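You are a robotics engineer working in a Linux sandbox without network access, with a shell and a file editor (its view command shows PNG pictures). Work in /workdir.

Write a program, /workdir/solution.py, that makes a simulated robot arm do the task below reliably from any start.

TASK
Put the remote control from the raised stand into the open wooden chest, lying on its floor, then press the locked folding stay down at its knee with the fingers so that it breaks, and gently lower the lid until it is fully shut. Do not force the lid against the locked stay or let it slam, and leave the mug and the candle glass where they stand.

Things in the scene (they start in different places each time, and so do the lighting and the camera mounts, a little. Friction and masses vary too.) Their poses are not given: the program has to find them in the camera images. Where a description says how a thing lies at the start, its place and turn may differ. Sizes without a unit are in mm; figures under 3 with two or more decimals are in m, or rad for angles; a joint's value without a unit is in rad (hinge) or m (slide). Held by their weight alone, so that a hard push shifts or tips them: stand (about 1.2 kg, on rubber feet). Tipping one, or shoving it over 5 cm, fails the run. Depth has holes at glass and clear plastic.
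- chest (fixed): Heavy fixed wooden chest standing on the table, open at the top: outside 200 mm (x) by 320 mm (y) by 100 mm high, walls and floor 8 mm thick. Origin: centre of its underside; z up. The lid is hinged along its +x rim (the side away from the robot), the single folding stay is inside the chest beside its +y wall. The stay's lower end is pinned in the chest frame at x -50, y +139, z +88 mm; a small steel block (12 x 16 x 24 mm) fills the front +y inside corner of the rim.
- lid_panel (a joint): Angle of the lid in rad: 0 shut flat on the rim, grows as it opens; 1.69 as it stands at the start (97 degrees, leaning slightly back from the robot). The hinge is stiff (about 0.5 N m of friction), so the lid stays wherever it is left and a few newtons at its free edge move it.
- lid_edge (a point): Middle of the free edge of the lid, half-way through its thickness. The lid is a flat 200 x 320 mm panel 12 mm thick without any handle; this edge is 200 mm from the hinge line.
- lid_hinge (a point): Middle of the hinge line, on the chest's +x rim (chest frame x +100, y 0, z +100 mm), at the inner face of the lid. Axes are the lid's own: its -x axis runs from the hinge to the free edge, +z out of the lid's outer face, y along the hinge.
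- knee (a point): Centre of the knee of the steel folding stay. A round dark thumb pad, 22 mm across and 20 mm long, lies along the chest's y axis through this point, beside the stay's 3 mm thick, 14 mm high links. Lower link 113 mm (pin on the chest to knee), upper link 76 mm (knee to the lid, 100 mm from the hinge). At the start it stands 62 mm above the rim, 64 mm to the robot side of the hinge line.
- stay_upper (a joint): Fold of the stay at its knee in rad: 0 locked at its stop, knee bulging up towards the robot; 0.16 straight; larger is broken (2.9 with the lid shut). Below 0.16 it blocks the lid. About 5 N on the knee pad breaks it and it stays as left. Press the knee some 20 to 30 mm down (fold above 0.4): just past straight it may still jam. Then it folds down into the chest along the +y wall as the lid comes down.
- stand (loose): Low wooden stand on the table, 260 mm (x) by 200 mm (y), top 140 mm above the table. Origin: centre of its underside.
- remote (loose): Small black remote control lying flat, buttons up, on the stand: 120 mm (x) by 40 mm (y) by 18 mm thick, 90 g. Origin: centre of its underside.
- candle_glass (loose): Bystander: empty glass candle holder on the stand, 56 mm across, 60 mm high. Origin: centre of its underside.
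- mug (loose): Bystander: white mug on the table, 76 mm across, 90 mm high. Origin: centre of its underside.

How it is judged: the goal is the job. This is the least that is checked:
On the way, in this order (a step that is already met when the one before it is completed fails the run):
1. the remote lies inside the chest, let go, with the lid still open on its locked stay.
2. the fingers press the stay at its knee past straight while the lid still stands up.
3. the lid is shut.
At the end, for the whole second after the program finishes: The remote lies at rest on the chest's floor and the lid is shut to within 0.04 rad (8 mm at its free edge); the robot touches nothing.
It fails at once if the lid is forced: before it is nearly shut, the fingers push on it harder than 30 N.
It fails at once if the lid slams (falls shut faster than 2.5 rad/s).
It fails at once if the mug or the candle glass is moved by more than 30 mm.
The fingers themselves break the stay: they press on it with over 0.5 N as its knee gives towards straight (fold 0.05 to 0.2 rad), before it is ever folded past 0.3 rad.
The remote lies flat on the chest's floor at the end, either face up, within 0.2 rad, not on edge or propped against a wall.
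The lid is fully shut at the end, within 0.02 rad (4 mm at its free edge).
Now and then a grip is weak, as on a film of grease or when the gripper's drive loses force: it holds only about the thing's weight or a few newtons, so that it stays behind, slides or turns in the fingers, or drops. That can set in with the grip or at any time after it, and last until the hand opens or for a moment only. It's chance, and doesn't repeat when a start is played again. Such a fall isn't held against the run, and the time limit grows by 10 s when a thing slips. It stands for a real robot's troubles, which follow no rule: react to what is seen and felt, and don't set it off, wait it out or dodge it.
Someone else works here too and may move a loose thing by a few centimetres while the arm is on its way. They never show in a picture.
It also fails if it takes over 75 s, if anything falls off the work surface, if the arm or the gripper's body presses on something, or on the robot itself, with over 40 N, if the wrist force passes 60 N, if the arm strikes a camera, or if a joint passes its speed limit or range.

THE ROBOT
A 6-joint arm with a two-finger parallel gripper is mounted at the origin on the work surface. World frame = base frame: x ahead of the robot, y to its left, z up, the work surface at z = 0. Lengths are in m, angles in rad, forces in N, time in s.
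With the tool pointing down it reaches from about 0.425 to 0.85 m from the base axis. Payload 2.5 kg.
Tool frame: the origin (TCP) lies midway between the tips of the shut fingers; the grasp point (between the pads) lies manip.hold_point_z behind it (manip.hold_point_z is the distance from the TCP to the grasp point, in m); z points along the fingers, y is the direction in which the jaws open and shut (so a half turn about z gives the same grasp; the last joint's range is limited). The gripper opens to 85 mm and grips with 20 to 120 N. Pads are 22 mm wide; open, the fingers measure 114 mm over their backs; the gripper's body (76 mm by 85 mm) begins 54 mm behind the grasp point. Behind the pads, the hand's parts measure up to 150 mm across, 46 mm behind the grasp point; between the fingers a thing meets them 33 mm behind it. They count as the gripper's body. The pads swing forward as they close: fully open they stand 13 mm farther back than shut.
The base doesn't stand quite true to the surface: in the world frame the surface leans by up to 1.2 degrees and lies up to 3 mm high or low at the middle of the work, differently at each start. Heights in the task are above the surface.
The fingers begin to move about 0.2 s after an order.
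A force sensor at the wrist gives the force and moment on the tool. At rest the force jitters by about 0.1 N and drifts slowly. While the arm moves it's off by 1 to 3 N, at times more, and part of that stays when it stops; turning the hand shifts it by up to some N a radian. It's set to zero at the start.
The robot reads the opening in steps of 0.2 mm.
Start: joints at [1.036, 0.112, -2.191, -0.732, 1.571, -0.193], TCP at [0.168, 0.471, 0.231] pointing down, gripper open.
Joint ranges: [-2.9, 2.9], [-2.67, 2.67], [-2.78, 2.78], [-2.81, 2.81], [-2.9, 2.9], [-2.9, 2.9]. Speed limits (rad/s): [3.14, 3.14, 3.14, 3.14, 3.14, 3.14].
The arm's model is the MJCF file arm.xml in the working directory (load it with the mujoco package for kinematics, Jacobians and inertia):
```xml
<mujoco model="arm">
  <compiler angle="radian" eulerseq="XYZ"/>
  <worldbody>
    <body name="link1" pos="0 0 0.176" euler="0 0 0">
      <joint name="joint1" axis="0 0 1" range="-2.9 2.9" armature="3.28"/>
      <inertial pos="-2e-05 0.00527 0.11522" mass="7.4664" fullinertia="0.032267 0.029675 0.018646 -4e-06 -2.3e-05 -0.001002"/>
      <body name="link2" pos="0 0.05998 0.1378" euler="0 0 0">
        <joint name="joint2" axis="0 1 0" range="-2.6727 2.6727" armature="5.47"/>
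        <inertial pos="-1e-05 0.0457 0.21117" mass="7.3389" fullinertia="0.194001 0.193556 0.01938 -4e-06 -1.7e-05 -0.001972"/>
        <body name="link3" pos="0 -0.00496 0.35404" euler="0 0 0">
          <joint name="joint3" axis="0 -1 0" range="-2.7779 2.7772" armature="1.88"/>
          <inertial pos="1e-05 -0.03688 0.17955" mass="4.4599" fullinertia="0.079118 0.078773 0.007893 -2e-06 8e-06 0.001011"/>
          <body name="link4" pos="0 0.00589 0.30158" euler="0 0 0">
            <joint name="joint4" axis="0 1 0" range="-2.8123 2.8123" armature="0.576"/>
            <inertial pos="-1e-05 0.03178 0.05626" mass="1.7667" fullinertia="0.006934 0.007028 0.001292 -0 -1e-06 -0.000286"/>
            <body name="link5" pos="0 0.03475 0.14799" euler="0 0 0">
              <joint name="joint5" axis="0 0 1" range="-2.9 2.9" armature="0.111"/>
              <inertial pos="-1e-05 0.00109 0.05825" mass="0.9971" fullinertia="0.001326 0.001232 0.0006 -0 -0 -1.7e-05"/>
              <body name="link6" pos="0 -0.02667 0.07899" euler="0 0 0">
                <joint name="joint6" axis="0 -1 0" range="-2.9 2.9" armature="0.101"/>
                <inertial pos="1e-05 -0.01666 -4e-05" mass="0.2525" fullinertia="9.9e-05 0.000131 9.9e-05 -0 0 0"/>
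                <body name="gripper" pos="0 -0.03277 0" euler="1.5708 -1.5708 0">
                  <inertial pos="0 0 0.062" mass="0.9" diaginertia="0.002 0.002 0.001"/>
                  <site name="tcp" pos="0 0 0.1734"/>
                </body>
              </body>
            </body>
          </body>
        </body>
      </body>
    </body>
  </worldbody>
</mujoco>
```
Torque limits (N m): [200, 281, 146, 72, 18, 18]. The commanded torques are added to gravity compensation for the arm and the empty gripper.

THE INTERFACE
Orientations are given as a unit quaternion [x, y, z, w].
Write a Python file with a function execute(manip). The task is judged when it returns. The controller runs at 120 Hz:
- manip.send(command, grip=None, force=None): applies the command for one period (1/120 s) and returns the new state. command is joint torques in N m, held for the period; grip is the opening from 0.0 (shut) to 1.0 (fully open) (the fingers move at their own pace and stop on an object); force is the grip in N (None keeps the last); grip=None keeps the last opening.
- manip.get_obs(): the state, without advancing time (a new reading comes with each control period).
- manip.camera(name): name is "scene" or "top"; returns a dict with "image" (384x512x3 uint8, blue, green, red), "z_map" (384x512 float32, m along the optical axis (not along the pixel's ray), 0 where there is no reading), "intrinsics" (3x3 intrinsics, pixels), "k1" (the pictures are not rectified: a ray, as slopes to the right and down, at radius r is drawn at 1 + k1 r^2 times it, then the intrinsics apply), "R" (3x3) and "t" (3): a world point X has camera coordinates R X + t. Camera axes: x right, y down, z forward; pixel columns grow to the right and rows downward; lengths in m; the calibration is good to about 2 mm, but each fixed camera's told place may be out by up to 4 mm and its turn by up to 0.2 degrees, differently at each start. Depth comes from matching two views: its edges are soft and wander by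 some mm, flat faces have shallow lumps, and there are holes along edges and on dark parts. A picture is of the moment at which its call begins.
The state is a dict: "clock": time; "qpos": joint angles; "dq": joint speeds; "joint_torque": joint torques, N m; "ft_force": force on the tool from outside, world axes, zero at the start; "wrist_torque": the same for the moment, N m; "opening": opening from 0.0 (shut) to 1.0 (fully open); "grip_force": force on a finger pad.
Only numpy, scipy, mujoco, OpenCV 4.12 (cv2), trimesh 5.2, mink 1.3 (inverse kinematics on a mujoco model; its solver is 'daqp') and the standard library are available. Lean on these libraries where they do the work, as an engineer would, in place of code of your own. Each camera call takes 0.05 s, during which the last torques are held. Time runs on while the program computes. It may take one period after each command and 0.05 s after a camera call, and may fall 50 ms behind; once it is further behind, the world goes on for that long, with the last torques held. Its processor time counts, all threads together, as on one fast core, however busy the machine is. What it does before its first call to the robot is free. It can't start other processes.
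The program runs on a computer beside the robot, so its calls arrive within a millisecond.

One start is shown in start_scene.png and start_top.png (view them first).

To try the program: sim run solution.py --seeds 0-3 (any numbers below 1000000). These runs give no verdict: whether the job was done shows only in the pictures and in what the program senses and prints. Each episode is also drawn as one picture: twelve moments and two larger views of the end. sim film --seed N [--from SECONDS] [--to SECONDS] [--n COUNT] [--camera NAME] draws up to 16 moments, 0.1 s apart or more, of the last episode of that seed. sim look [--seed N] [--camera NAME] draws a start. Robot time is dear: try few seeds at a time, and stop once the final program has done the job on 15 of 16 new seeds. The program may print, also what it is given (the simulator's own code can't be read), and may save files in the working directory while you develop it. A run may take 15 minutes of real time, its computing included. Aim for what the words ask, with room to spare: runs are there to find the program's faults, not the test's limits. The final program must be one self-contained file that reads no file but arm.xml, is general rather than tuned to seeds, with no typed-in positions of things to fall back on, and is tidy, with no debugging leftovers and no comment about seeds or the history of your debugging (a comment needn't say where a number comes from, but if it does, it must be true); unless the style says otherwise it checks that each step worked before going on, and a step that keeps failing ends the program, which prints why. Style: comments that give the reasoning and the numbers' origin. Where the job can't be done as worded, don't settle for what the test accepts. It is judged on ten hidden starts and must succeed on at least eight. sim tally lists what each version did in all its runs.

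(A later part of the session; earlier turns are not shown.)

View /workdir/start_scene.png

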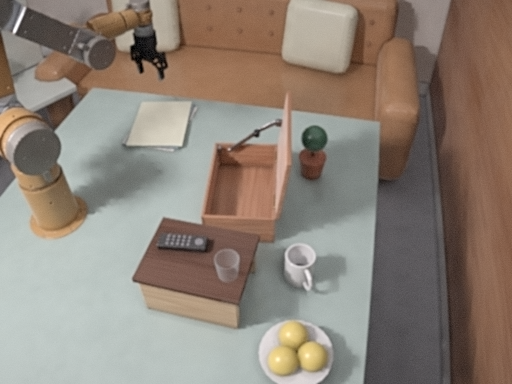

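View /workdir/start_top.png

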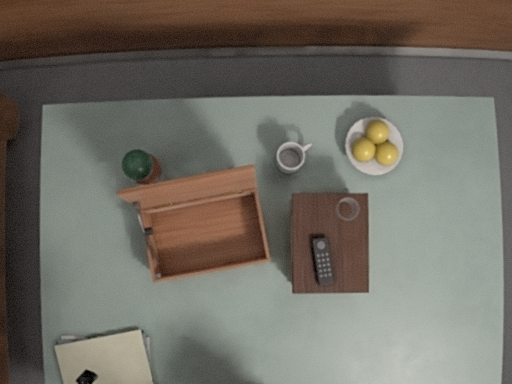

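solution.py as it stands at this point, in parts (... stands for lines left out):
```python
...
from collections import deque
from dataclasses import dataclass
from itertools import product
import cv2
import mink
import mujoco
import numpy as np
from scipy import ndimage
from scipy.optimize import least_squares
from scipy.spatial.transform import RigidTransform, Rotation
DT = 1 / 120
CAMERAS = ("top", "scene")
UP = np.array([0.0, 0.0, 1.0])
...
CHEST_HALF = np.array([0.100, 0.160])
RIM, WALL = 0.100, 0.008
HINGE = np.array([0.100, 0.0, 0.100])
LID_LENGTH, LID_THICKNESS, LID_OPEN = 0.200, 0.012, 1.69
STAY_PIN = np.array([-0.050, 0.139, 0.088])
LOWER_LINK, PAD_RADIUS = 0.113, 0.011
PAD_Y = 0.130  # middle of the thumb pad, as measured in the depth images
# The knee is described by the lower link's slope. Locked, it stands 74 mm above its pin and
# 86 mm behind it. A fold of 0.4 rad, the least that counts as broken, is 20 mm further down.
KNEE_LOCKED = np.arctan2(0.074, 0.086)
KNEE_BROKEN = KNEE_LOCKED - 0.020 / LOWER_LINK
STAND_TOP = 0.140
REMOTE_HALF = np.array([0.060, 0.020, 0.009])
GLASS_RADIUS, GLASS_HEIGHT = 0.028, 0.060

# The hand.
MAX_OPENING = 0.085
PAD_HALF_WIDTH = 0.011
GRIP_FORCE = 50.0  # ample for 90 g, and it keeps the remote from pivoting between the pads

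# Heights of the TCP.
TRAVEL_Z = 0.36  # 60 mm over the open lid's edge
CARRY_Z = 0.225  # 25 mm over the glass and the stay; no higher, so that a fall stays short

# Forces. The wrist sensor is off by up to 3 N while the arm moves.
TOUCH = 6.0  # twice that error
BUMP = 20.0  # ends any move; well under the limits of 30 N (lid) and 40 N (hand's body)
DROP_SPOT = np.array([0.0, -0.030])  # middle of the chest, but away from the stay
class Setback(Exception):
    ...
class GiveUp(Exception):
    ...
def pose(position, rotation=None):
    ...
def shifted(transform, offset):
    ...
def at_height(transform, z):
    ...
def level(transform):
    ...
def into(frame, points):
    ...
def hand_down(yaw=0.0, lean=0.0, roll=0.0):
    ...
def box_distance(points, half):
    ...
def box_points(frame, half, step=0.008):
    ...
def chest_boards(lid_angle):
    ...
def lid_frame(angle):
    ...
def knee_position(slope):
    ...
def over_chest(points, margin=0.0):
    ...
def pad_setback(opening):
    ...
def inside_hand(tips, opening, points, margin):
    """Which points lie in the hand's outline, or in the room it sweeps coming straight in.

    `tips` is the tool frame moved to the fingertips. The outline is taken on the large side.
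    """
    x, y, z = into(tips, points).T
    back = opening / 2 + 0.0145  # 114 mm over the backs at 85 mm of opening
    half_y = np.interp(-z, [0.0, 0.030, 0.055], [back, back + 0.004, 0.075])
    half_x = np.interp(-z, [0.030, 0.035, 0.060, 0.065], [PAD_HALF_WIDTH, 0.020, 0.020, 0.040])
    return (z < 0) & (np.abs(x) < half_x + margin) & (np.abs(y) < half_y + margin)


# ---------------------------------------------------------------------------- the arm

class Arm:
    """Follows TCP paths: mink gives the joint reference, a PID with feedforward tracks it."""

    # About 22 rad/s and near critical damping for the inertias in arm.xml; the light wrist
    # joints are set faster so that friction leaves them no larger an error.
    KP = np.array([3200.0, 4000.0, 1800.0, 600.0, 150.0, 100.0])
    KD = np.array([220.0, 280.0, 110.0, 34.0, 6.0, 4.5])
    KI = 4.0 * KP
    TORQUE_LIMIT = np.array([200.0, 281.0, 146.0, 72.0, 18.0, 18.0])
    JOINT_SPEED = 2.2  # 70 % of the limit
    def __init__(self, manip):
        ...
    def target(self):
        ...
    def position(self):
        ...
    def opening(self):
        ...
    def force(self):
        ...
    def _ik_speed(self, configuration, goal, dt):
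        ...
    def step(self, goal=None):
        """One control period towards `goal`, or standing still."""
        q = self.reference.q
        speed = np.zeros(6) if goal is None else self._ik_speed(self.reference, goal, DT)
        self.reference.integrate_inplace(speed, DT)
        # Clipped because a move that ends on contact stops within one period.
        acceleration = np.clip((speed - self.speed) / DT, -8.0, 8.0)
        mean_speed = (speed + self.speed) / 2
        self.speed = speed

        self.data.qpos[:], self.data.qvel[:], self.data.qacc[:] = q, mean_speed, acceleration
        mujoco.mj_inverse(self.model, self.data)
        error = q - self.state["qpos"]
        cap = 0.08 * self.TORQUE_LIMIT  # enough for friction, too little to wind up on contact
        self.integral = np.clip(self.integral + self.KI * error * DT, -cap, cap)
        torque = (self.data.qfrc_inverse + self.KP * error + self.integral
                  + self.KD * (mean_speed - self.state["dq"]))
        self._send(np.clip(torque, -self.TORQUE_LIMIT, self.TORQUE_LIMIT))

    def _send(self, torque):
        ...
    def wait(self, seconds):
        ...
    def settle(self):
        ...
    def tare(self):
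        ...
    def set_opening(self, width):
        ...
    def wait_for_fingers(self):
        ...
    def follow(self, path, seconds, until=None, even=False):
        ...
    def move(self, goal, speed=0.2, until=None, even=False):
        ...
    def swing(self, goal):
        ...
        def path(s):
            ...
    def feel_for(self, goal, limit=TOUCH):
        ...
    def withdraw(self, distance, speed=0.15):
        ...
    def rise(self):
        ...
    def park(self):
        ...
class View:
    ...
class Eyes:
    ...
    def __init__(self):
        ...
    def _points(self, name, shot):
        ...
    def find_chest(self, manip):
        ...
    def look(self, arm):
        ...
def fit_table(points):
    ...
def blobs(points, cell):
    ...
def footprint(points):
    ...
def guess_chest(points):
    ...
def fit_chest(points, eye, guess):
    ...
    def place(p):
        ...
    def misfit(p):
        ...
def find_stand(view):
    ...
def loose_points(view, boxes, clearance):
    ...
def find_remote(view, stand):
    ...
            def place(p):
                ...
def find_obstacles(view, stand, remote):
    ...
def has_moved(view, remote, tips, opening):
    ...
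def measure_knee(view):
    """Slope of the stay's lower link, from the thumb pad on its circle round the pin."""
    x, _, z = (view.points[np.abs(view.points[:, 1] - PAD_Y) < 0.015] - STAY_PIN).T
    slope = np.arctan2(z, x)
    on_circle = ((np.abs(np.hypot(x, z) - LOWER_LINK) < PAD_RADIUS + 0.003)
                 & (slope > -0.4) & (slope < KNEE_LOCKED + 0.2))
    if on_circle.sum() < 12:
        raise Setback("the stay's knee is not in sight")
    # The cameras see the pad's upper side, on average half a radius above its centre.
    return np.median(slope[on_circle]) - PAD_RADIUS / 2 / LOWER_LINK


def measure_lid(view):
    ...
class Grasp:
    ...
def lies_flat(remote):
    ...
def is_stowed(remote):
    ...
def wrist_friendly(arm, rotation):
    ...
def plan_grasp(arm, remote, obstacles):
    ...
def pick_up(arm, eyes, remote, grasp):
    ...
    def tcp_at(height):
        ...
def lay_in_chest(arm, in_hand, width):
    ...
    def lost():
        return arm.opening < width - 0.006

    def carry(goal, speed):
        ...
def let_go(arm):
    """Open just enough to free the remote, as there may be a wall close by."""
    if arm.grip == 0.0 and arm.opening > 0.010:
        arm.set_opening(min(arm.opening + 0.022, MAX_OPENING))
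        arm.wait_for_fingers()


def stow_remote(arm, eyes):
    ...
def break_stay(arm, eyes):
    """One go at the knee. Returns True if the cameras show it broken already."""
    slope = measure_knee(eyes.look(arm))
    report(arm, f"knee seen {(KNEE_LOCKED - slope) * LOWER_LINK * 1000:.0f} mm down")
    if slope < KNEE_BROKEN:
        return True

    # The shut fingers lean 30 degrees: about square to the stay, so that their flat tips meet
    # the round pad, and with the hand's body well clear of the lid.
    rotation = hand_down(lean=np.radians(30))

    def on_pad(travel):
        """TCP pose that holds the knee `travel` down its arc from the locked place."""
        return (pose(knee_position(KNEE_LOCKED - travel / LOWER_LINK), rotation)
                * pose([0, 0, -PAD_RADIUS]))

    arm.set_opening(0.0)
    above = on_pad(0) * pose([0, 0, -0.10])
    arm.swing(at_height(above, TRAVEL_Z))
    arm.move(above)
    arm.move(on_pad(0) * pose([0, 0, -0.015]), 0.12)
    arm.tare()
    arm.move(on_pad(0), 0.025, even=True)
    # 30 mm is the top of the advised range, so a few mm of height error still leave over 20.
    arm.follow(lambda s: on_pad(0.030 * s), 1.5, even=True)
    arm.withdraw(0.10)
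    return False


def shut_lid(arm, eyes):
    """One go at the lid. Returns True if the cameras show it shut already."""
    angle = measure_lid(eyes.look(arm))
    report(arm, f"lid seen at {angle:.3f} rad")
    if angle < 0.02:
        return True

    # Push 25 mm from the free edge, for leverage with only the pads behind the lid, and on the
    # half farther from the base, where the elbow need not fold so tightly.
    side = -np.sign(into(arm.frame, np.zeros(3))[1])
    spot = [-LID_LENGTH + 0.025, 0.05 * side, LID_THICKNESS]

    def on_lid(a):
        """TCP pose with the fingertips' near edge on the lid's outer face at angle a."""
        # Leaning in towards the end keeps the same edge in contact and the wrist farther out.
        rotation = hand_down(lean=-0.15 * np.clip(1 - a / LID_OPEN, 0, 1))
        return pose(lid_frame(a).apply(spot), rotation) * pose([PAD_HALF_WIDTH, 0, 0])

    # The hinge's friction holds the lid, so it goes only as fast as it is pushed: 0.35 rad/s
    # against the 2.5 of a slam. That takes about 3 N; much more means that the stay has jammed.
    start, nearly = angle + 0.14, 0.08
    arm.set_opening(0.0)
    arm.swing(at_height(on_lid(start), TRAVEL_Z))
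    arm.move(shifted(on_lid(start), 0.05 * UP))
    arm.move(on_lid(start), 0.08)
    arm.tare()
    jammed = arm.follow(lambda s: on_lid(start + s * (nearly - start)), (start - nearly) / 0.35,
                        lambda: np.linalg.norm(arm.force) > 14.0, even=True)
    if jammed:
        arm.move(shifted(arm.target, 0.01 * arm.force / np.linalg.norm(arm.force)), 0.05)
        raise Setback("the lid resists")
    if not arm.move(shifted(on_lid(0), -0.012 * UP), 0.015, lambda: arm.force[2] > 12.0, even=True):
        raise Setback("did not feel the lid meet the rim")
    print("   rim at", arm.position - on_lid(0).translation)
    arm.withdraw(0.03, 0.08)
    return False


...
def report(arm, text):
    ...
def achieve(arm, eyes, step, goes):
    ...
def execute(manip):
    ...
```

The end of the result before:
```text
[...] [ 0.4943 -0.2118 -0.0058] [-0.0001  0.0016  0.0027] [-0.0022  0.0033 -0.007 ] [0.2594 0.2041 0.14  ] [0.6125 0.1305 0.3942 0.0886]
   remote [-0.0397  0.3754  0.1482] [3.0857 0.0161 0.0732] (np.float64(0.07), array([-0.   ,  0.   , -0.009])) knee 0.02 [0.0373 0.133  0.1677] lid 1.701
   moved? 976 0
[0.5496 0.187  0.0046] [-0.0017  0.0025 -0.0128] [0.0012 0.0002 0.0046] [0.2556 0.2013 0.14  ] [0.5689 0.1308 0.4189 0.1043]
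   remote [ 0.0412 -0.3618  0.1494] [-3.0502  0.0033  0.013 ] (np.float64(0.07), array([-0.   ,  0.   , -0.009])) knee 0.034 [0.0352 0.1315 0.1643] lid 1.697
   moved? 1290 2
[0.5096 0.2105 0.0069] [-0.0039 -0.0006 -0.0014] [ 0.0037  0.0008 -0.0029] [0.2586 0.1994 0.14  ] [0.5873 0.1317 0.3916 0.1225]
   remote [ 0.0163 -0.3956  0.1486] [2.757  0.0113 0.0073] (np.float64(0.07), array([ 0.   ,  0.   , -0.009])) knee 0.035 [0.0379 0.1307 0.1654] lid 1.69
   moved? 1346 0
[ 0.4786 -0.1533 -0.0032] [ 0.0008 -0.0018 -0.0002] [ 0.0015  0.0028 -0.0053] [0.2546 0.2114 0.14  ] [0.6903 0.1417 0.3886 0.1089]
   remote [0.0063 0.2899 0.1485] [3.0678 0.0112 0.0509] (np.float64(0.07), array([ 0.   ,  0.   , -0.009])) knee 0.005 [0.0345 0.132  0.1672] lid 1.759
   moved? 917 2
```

```bash
cd /workdir; python - <<'E'
s=open('solution.py').read()
s=s.replace("""    # The cameras see the pad's upper side, on average half a radius above its centre.
    return np.median(slope[on_circle]) - PAD_RADIUS / 2 / LOWER_LINK""","""    return np.median(slope[on_circle])  # the pad's upper side: some mm high, which is safe""")
s=s.replace("start, nearly = angle + 0.14, 0.08","start, nearly = min(angle, LID_OPEN) + 0.14, 0.08")
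open('solution.py','w').write(s)
E
cat > dev/tail.py <<'E'

import pickle as _pk, time as _tm
_execute = execute
def execute(manip):
    log=[];shots=[];arms=[]
    o=Arm._send
    def _send(self,tq):
        o(self,tq);s=self.state
        if not arms: arms.append(self)
        log.append(np.r_[s['clock'],s['qpos'],self.reference.q,s['dq'],tq,s['ft_force'],s['opening'],s['grip_force']])
        HOOK(self)
    Arm._send=_send
    class W:
        def __getattr__(s,k): return getattr(manip,k)
        def camera(s,n):
            c=manip.camera(n);shots.append((n,log[-1][0],c));return c
    try: _execute(W())
    finally:
        f='data/run_%d.pkl'%int(_tm.time()*1000);print(f)
        _pk.dump(dict(log=np.array(log),shots=shots,frame=arms[0].frame.as_matrix()),open(f,'wb'))
def HOOK(arm): pass
E
cat solution.py dev/tail.py > dev/logged.py; sim run dev/logged.py --seeds 0
```

```text
seed 0: ran (44.25 s, 0.17 s of it while the program computed)
  peaks (forces smoothed over 0.04 s; joint_speed as a share of its limit): {'wrist_N': 17.71, 'joint_speed': 0.53}
  printed:
      0.3 s  chest seen at [0.55  0.14  0.008]
      0.7 s  remote seen at [ 0.054 -0.298  0.15 ]
        [-2.53  0.   -0.  ]
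       moved? 676 5
       moved? 536 1
       support at [ 0.00021373 -0.00010899 -0.00294356]
       width 0.038562529274004685 53.908637166023254
       floor at [ 0.00034318  0.00012469 -0.00209975] 0.038562529274004685
     19.7 s  remote seen at [ 0.001 -0.035  0.016]
        [3.08 0.01 0.01]
     20.1 s  knee seen -1 mm down
     29.3 s  knee seen 23 mm down
     29.7 s  lid seen at 1.723 rad
       rim at [ 0.0008116   0.00014602 -0.00119554]
     42.6 s  lid seen at 0.011 rad
     42.6 s  done
    data/run_1799216357078.pkl
seed 0 drawn, picture: /workdir/pics/film_9_0.png
1 run
```

View /workdir/pics/film_9_0.png

```bash
cd /workdir; python -c "import matplotlib" ; cat > dev/plot.py <<'E'
import pickle,sys,glob,numpy as np,cv2,mujoco
f=sys.argv[1] if len(sys.argv)>1 else sorted(glob.glob('data/run_*'))[-1]
D=pickle.load(open(f,'rb'));L=D['log'];t=L[:,0]
if len(sys.argv)>3: L=L[(t>float(sys.argv[2]))&(t<float(sys.argv[3]))];t=L[:,0]
m=mujoco.MjModel.from_xml_path('arm.xml');d=mujoco.MjData(m);F=D['frame']
def fk(q):
    d.qpos[:]=q;mujoco.mj_kinematics(m,d);return (d.site_xpos[0]-F[:3,3])@F[:3,:3]
P=np.array([fk(q) for q in L[:,1:7]]);R=np.array([fk(q) for q in L[:,7:13]])
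rows=[('tcp',P),('err mm',(P-R)*1e3),('q',L[:,1:7]),('tau',L[:,19:25]),('F',L[:,25:28]@F[:3,:3]),('open,gripf/100',L[:,28:30]*[1,.01])]
cols=[(0,0,255),(0,160,0),(255,0,0),(0,160,200),(200,0,200),(0,0,0)];o=[]
for n,Y in rows:
    im=np.full((230,1800,3),255,'u1');lo,hi=Y.min(),Y.max()
    X=lambda t_:(t_-t[0])/(t[-1]-t[0])*1790+5
    for s in range(int(t[0])+1,int(t[-1])+1): cv2.line(im,(int(X(s)),0),(int(X(s)),230),(230,230,230));cv2.putText(im,str(s),(int(X(s)),225),0,.35,(0,0,0))
    y0=int(220-(0-lo)/(hi-lo)*210);cv2.line(im,(0,y0),(1800,y0),(200,200,200))
    for k in range(Y.shape[1]): cv2.polylines(im,[np.c_[X(t),220-(Y[:,k]-lo)/(hi-lo)*210].astype('i4')],False,cols[k])
    cv2.putText(im,f'{n} {lo:.3f}..{hi:.3f}',(5,15),0,.5,(0,0,0));o.append(im)
cv2.imwrite('pics/plot.png',np.vstack(o))
print('gaps',[(round(a,2),round(b,2)) for a,b in zip(t[:-1],np.diff(t)) if b>.01])
E
python dev/plot.py
```

View /workdir/pics/plot.png

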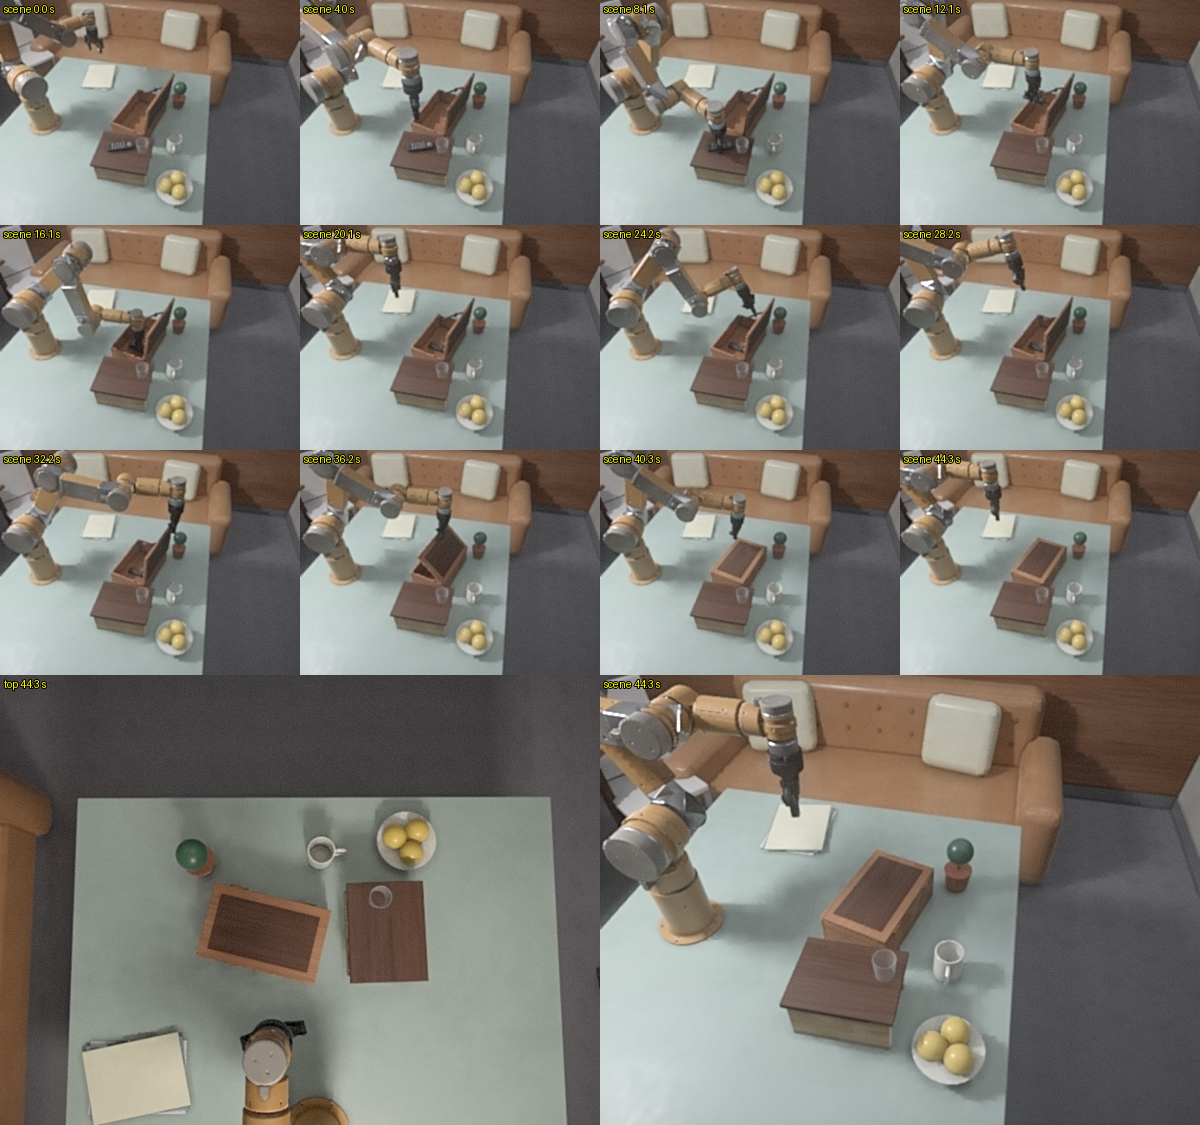

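```text
gaps [(np.float64(0.26), np.float64(0.19)), (np.float64(0.7), np.float64(0.19)), (np.float64(5.7), np.float64(0.11)), (np.float64(7.08), np.float64(0.11)), (np.float64(19.72), np.float64(0.11)), (np.float64(20.08), np.float64(0.11)), (np.float64(29.3), np.float64(0.11)), (np.float64(29.66), np.float64(0.11)), (np.float64(42.59), np.float64(0.11))]
Traceback (most recent call last):
  File "<string>", line 1, in <module>
    import matplotlib
ModuleNotFoundError: No module named 'matplotlib'
```

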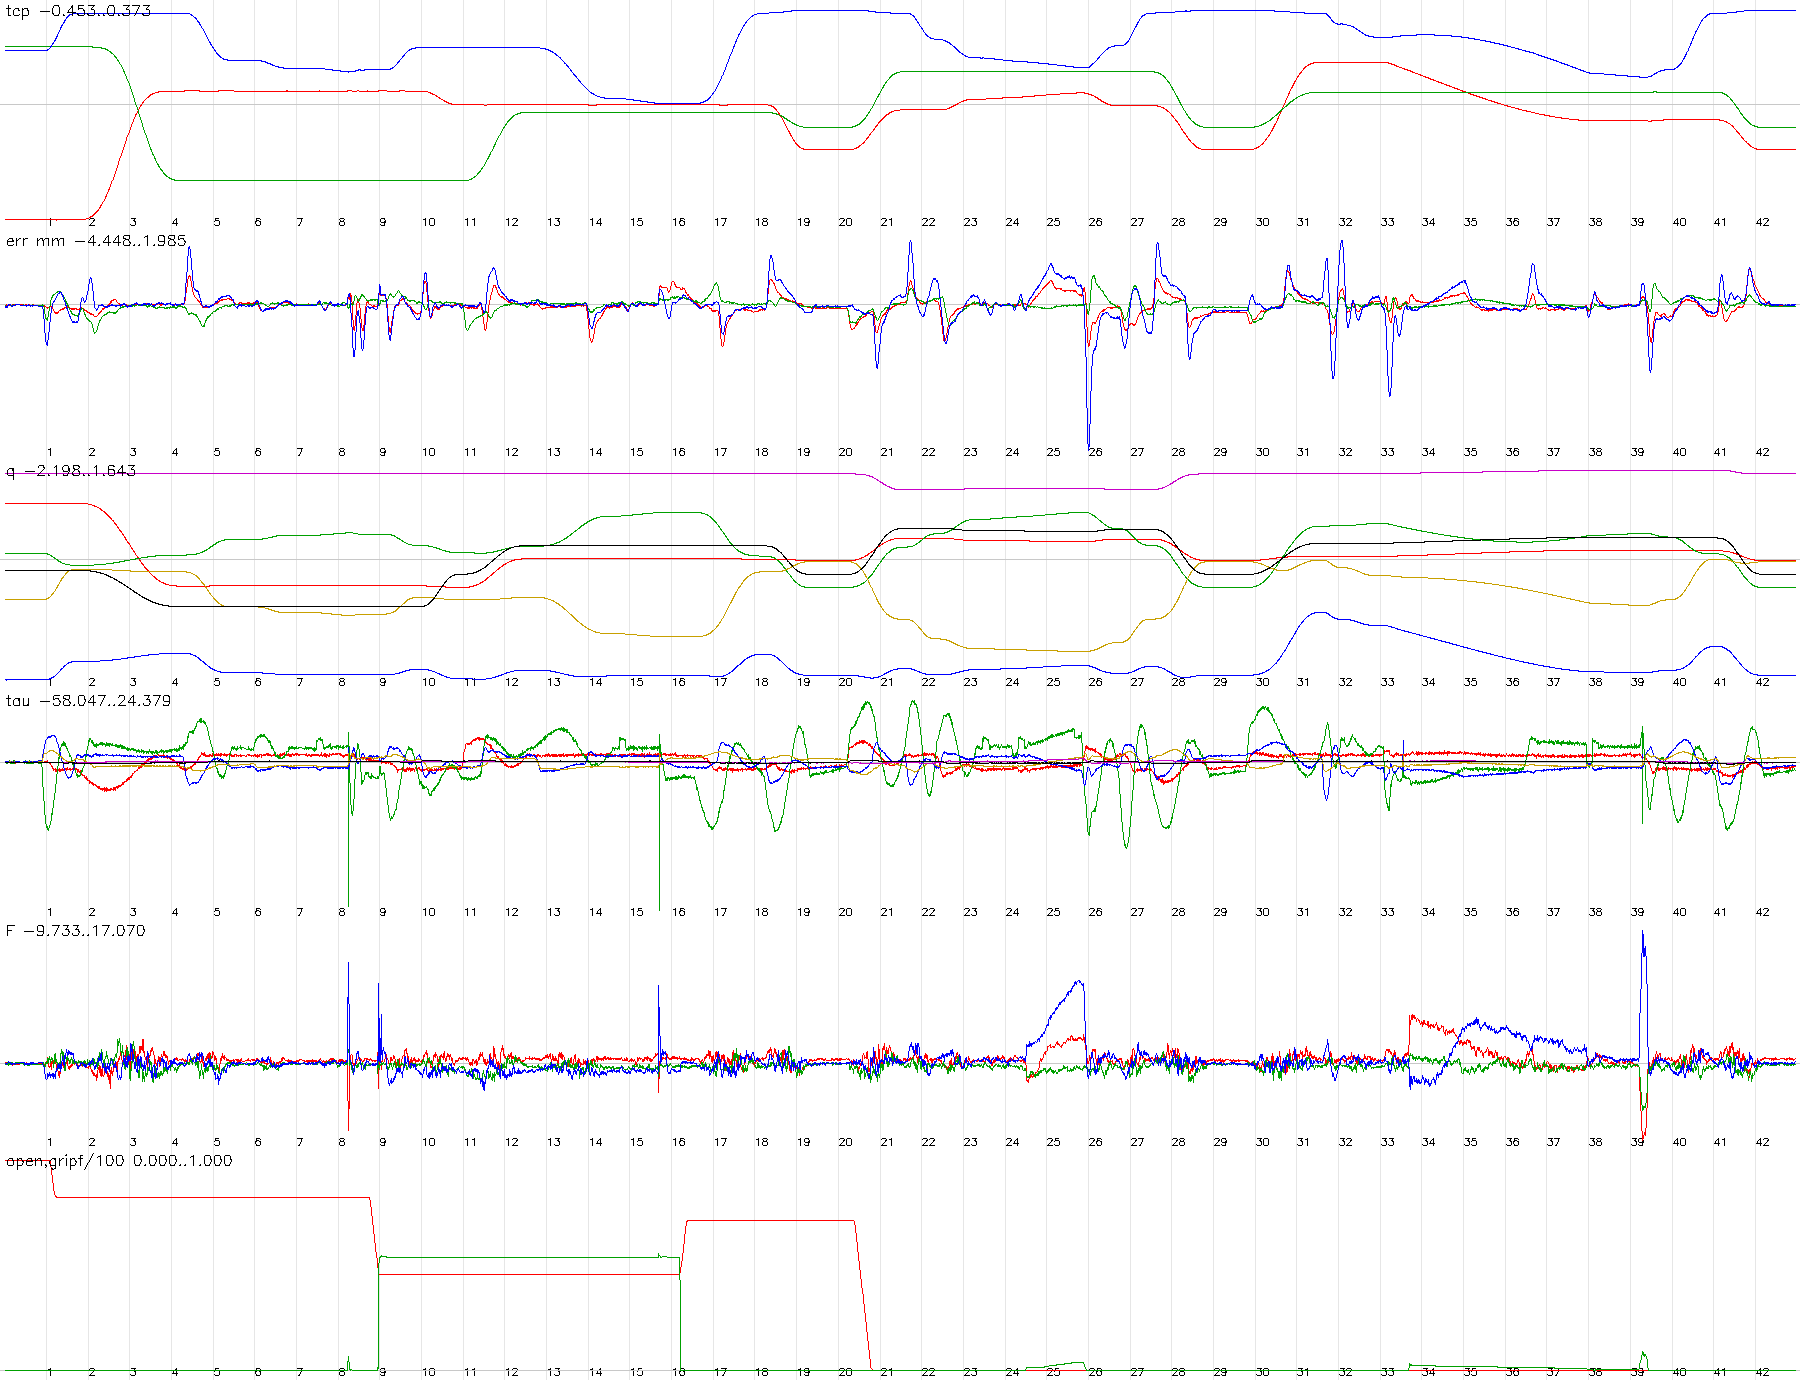

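```bash
cd /workdir; cat > dev/fr.py <<'E'
import pickle,glob,numpy as np,mujoco
from scipy.signal import savgol_filter as sg
m=mujoco.MjModel.from_xml_path('arm.xml');m.opt.gravity[:]=0;d=mujoco.MjData(m)
for f in sorted(glob.glob('data/run_*')):
  L=pickle.load(open(f,'rb'))['log'];q=L[:,1:7];v=sg(L[:,13:19],15,2,axis=0);a=sg(L[:,13:19],15,2,deriv=1,delta=1/120,axis=0);T=[]
  for i in range(len(L)):
    d.qpos[:]=q[i];d.qvel[:]=v[i];d.qacc[:]=a[i];mujoco.mj_inverse(m,d);T.append(L[i,19:25]-d.qfrc_inverse)
  T=np.array(T);ok=np.linalg.norm(L[:,25:28],axis=1)<3
  print([np.linalg.lstsq(np.c_[np.sign(v[k,j]),v[k,j],np.ones(k.sum())],T[k,j])[0][:2].round(2).tolist() for j in range(6) for k in [ok&(abs(v[:,j])>.03)]])
E
python dev/fr.py
```

```text
[[2.73, 2.63], [5.7, 3.81], [2.34, 1.74], [1.57, 1.1], [0.34, 0.22], [0.35, 0.18]]
```

```bash
cd /workdir; python - <<'E'
s=open('solution.py').read()
s=s.replace("""    TORQUE_LIMIT =""","""    # 70 % of the dry friction fitted to logged moves, as it differs from start to start.
    FRICTION = 0.7 * np.array([2.7, 5.7, 2.3, 1.6, 0.34, 0.35])
    TORQUE_LIMIT =""")
s=s.replace("""        torque = (self.data.qfrc_inverse + self.KP * error + self.integral
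                  + self.KD * (mean_speed - self.state["dq"]))""","""        torque = (self.data.qfrc_inverse + self.FRICTION * np.tanh(mean_speed / 0.01)
                  + self.KP * error + self.integral + self.KD * (mean_speed - self.state["dq"]))""")
s=s.replace("return arm.opening < width - 0.006","return arm.opening < EMPTY")
s=s.replace("arm.opening > 0.010:","arm.opening > EMPTY:")
s=s.replace("PAD_HALF_WIDTH = 0.011\n","PAD_HALF_WIDTH = 0.011\nEMPTY = 0.010  # an opening too small for the remote, which is 18 mm at its thinnest\n")
s=s.replace("""    slope = measure_knee(eyes.look(arm))
    report(arm, f"knee seen {(KNEE_LOCKED - slope) * LOWER_LINK * 1000:.0f} mm down")
    if slope < KNEE_BROKEN:
        return True
""","""    sunk = (KNEE_LOCKED - measure_knee(eyes.look(arm))) * LOWER_LINK
    report(arm, f"knee seen {sunk * 1000:.0f} mm down")
    if sunk > KNEE_BROKEN:
        return True
""")
s=s.replace("""    # 30 mm is the top of the advised range, so a few mm of height error still leave over 20.
    arm.follow(lambda s: on_pad(0.030 * s), 1.5, even=True)
""","""    # 30 mm is the top of the advised range, so a few mm of height error still leave over 20.
    # If an earlier press has moved the knee but fallen short, go 7 mm deeper.
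    depth = 0.030 if sunk < 0.008 else 0.037
    arm.follow(lambda s: on_pad(depth * s), 1.5, even=True)
""")
s=s.replace("""# 86 mm behind it. A fold of 0.4 rad, the least that counts as broken, is 20 mm further down.""","""# 86 mm behind it.""")
s=s.replace("KNEE_BROKEN = KNEE_LOCKED - 0.020 / LOWER_LINK","KNEE_BROKEN = 0.018  # knee travel for a fold of 0.4 rad: 0.4 * 113 * 76 / (113 + 76) mm")
s=s.replace("if angle < 0.02:","if angle < 0.03:")
open('solution.py','w').write(s)
E
cat solution.py dev/tail.py > dev/logged.py; sim run dev/logged.py --seeds 1-4
```

```text
seed 1: ran (36.53 s, 0.29 s of it while the program computed)
  peaks (forces smoothed over 0.04 s; joint_speed as a share of its limit): {'wrist_N': 8.5, 'joint_speed': 0.62}
  printed:
      0.3 s  chest seen at [ 0.471 -0.162  0.001]
      0.7 s  remote seen at [0.125 0.349 0.149]
        [2.79 0.   0.05]
       moved? 403 8
       moved? 237 6
       support at [ 1.23711548e-04 -3.44818100e-05  2.68473563e-03]
       width 0.038562529274004685 53.64103317260742
       floor at [ 0.00016906 -0.00029845  0.00284253] 0.038562529274004685
     18.7 s  remote seen at [ 0.001 -0.023  0.016]
        [3.12 0.01 0.01]
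     19.1 s  knee seen -3 mm down
     21.1 s  cannot reach [-0.02   0.13   0.258]
     23.1 s  knee seen -3 mm down
     25.1 s  cannot reach [-0.02   0.13   0.258]
     27.2 s  knee seen -2 mm down
     29.1 s  cannot reach [-0.02   0.13   0.258]
     31.2 s  knee seen -2 mm down
     33.1 s  cannot reach [-0.02   0.13   0.258]
     35.0 s  giving up: break_stay keeps failing: cannot reach [-0.02   0.13   0.258]
    data/run_1799216581942.pkl
seed 2: ran (43.85 s, 0.24 s of it while the program computed)
  peaks (forces smoothed over 0.04 s; joint_speed as a share of its limit): {'wrist_N': 16.6, 'joint_speed': 0.53}
  printed:
      0.3 s  chest seen at [0.531 0.173 0.005]
      0.7 s  remote seen at [ 0.087 -0.299  0.149]
        [-3.14  0.    0.02]
       moved? 442 3
       moved? 228 1
       support at [ 1.58366775e-04 -8.22424498e-05 -1.91372147e-03]
       width 0.038562529274004685 52.90433406829834
       floor at [ 3.79231012e-04  3.03903793e-05 -2.50184826e-03] 0.038562529274004685
     19.2 s  remote seen at [ 0.001 -0.031  0.016]
        [-2.95  0.02 -0.07]
     19.6 s  knee seen -3 mm down
     28.9 s  knee seen 23 mm down
     29.3 s  lid seen at 1.714 rad
       rim at [ 0.00081132  0.00016946 -0.00121815]
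     42.2 s  lid seen at 0.006 rad
     42.2 s  done
    data/run_1799216606010.pkl
seed 3: ran (42.44 s, 0.23 s of it while the program computed)
  peaks (forces smoothed over 0.04 s; joint_speed as a share of its limit): {'wrist_N': 16.37, 'joint_speed': 0.71}
  printed:
      0.3 s  chest seen at [ 0.563 -0.197 -0.003]
      0.8 s  remote seen at [-0.028  0.329  0.149]
        [ 2.84 -0.   -0.  ]
       moved? 332 3
       moved? 192 3
       support at [2.02212803e-04 2.53118893e-05 7.18632311e-04]
       width 0.038562529274004685 53.165404200553894
       floor at [ 0.00032139 -0.00021115 -0.00016762] 0.038562529274004685
     18.9 s  remote seen at [ 0.001 -0.031  0.017]
        [ 3.09 -0.01  0.07]
     19.3 s  knee seen -4 mm down
     27.8 s  knee seen 23 mm down
     28.2 s  lid seen at 1.630 rad
       rim at [ 0.00089584 -0.00029337  0.00085795]
     40.8 s  lid seen at 0.011 rad
     40.8 s  done
    data/run_1799216601468.pkl
seed 4: ran (54.29 s, 0.38 s of it while the program computed)
  peaks (forces smoothed over 0.04 s; joint_speed as a share of its limit): {'wrist_N': 15.55, 'joint_speed': 0.49}
  printed:
      0.3 s  chest seen at [0.55  0.187 0.005]
      0.7 s  remote seen at [ 0.042 -0.362  0.149]
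        [-3.05  0.    0.04]
       moved? 590 3
       moved? 313 2
       support at [ 0.00010877 -0.00013378 -0.0002015 ]
       width 0.038562529274004685 53.943471908569336
       floor at [0.001026   0.00041707 0.00282737] 0.03833161592505854
     19.3 s  remote seen at [ 0.304 -0.45   0.041]
        [-1.44 -0.02  0.12]
       moved? 463 9
     25.0 s  a finger landed on top of something
     29.6 s  remote seen at [ 0.001 -0.037  0.016]
        [ 3.    0.   -0.01]
     30.1 s  knee seen -4 mm down
     39.4 s  knee seen 22 mm down
     39.8 s  lid seen at 1.705 rad
       rim at [0.00097527 0.00019985 0.00174083]
     52.6 s  lid seen at 0.011 rad
     52.6 s  done
    data/run_1799216636335.pkl
seed 1 drawn, picture: /workdir/pics/film_13_1.png
seed 2 drawn, picture: /workdir/pics/film_13_2.png
seed 3 drawn, picture: /workdir/pics/film_13_3.png
seed 4 drawn, picture: /workdir/pics/film_13_4.png
4 run
```

View /workdir/pics/film_13_4.png

```bash
cd /workdir; python dev/plot.py data/run_1799216581942.pkl; python - <<'E'
import pickle,numpy as np,glob
np.set_printoptions(precision=2,suppress=True)
for f in sorted(glob.glob('data/run_*')):
    L=pickle.load(open(f,'rb'))['log'];print(f,L[:,1:7].min(0),L[:,1:7].max(0))
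L=pickle.load(open('data/run_1799216581942.pkl','rb'))['log']
for t in(15,19,20.3,21.05): print(L[np.searchsorted(L[:,0],t),1:7])
E
sim film --seed 1 --from 14 --to 21.1 --n 8
```

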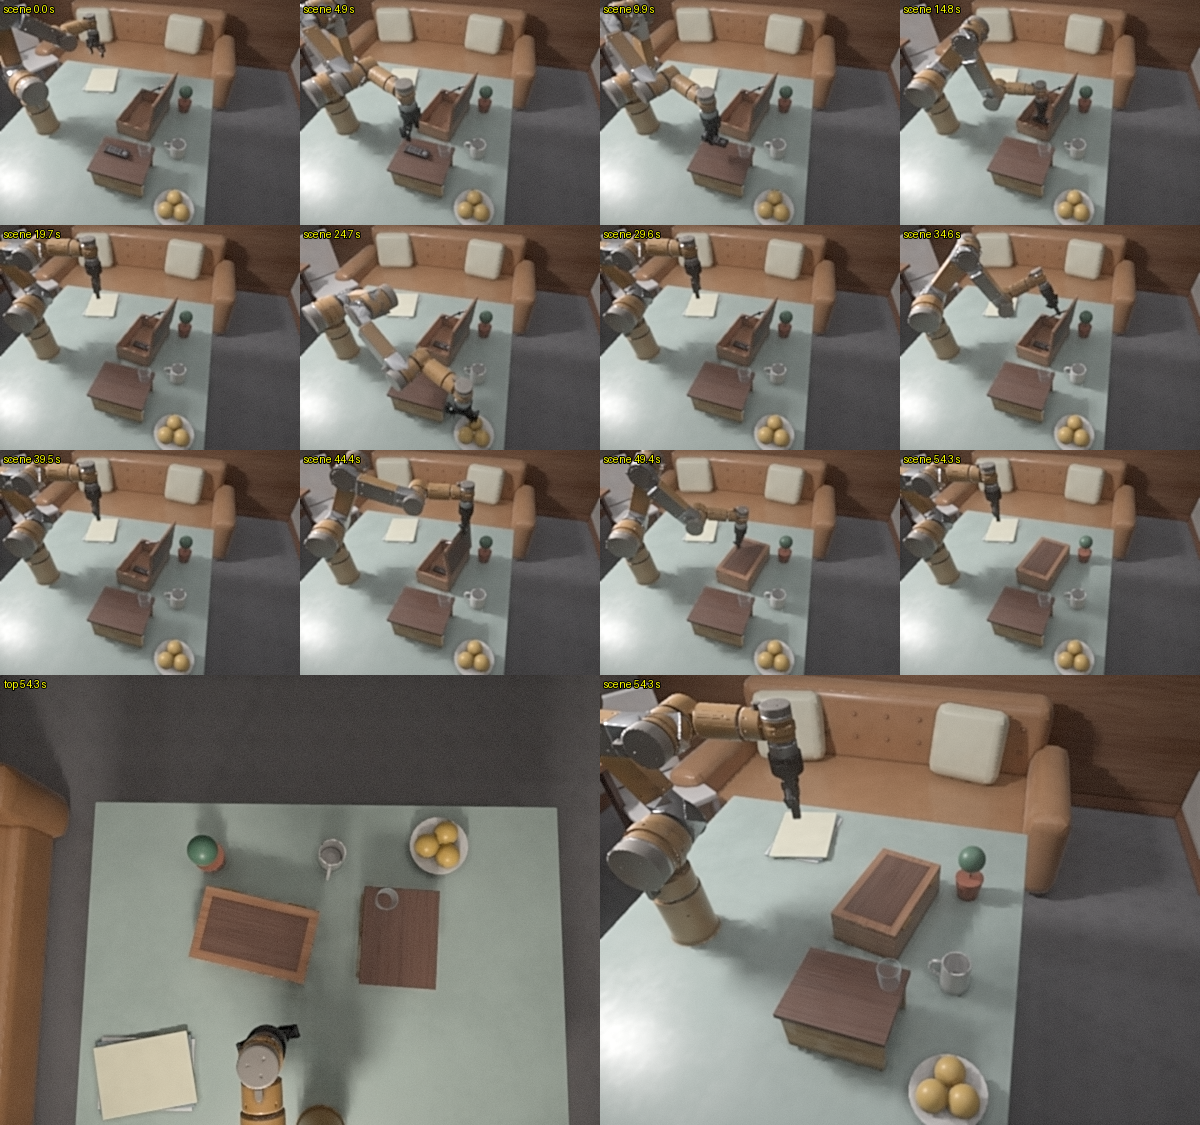

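```text
gaps [(np.float64(0.26), np.float64(0.23)), (np.float64(0.73), np.float64(0.19)), (np.float64(4.74), np.float64(0.11)), (np.float64(6.14), np.float64(0.11)), (np.float64(18.68), np.float64(0.2)), (np.float64(19.12), np.float64(0.11)), (np.float64(23.15), np.float64(0.11)), (np.float64(27.18), np.float64(0.11)), (np.float64(31.2), np.float64(0.11))]
data/run_1799216357078.pkl [-0.5  -0.5  -2.2  -1.68  1.28 -0.85] [ 1.04  0.87 -0.96  0.01  1.64  0.58]
data/run_1799216581942.pkl [-0.59 -0.55 -2.71 -1.5   1.56 -0.79] [ 1.04  0.84 -1.7  -0.04  1.9   0.33]
data/run_1799216601468.pkl [-0.61 -0.5  -2.51 -2.08  1.5  -0.65] [ 1.04  0.94 -0.93 -0.03  1.8   0.33]
data/run_1799216606010.pkl [-0.46 -0.5  -2.25 -1.71  1.26 -0.26] [ 1.04  0.88 -1.06 -0.02  1.65  0.61]
data/run_1799216636335.pkl [-0.52 -0.5  -2.2  -1.59  1.25 -1.99] [ 1.04  1.19 -0.25  0.33  1.64  0.63]
[-0.56  0.84 -2.24 -1.49  1.56 -0.79]
[-0.59 -0.5  -2.11 -0.04  1.57 -0.26]
[-0.5  -0.47 -2.56 -0.92  1.9  -0.66]
[-0.49 -0.07 -2.7  -1.39  1.89 -0.66]
picture: /workdir/pics/part_0_1.png
```

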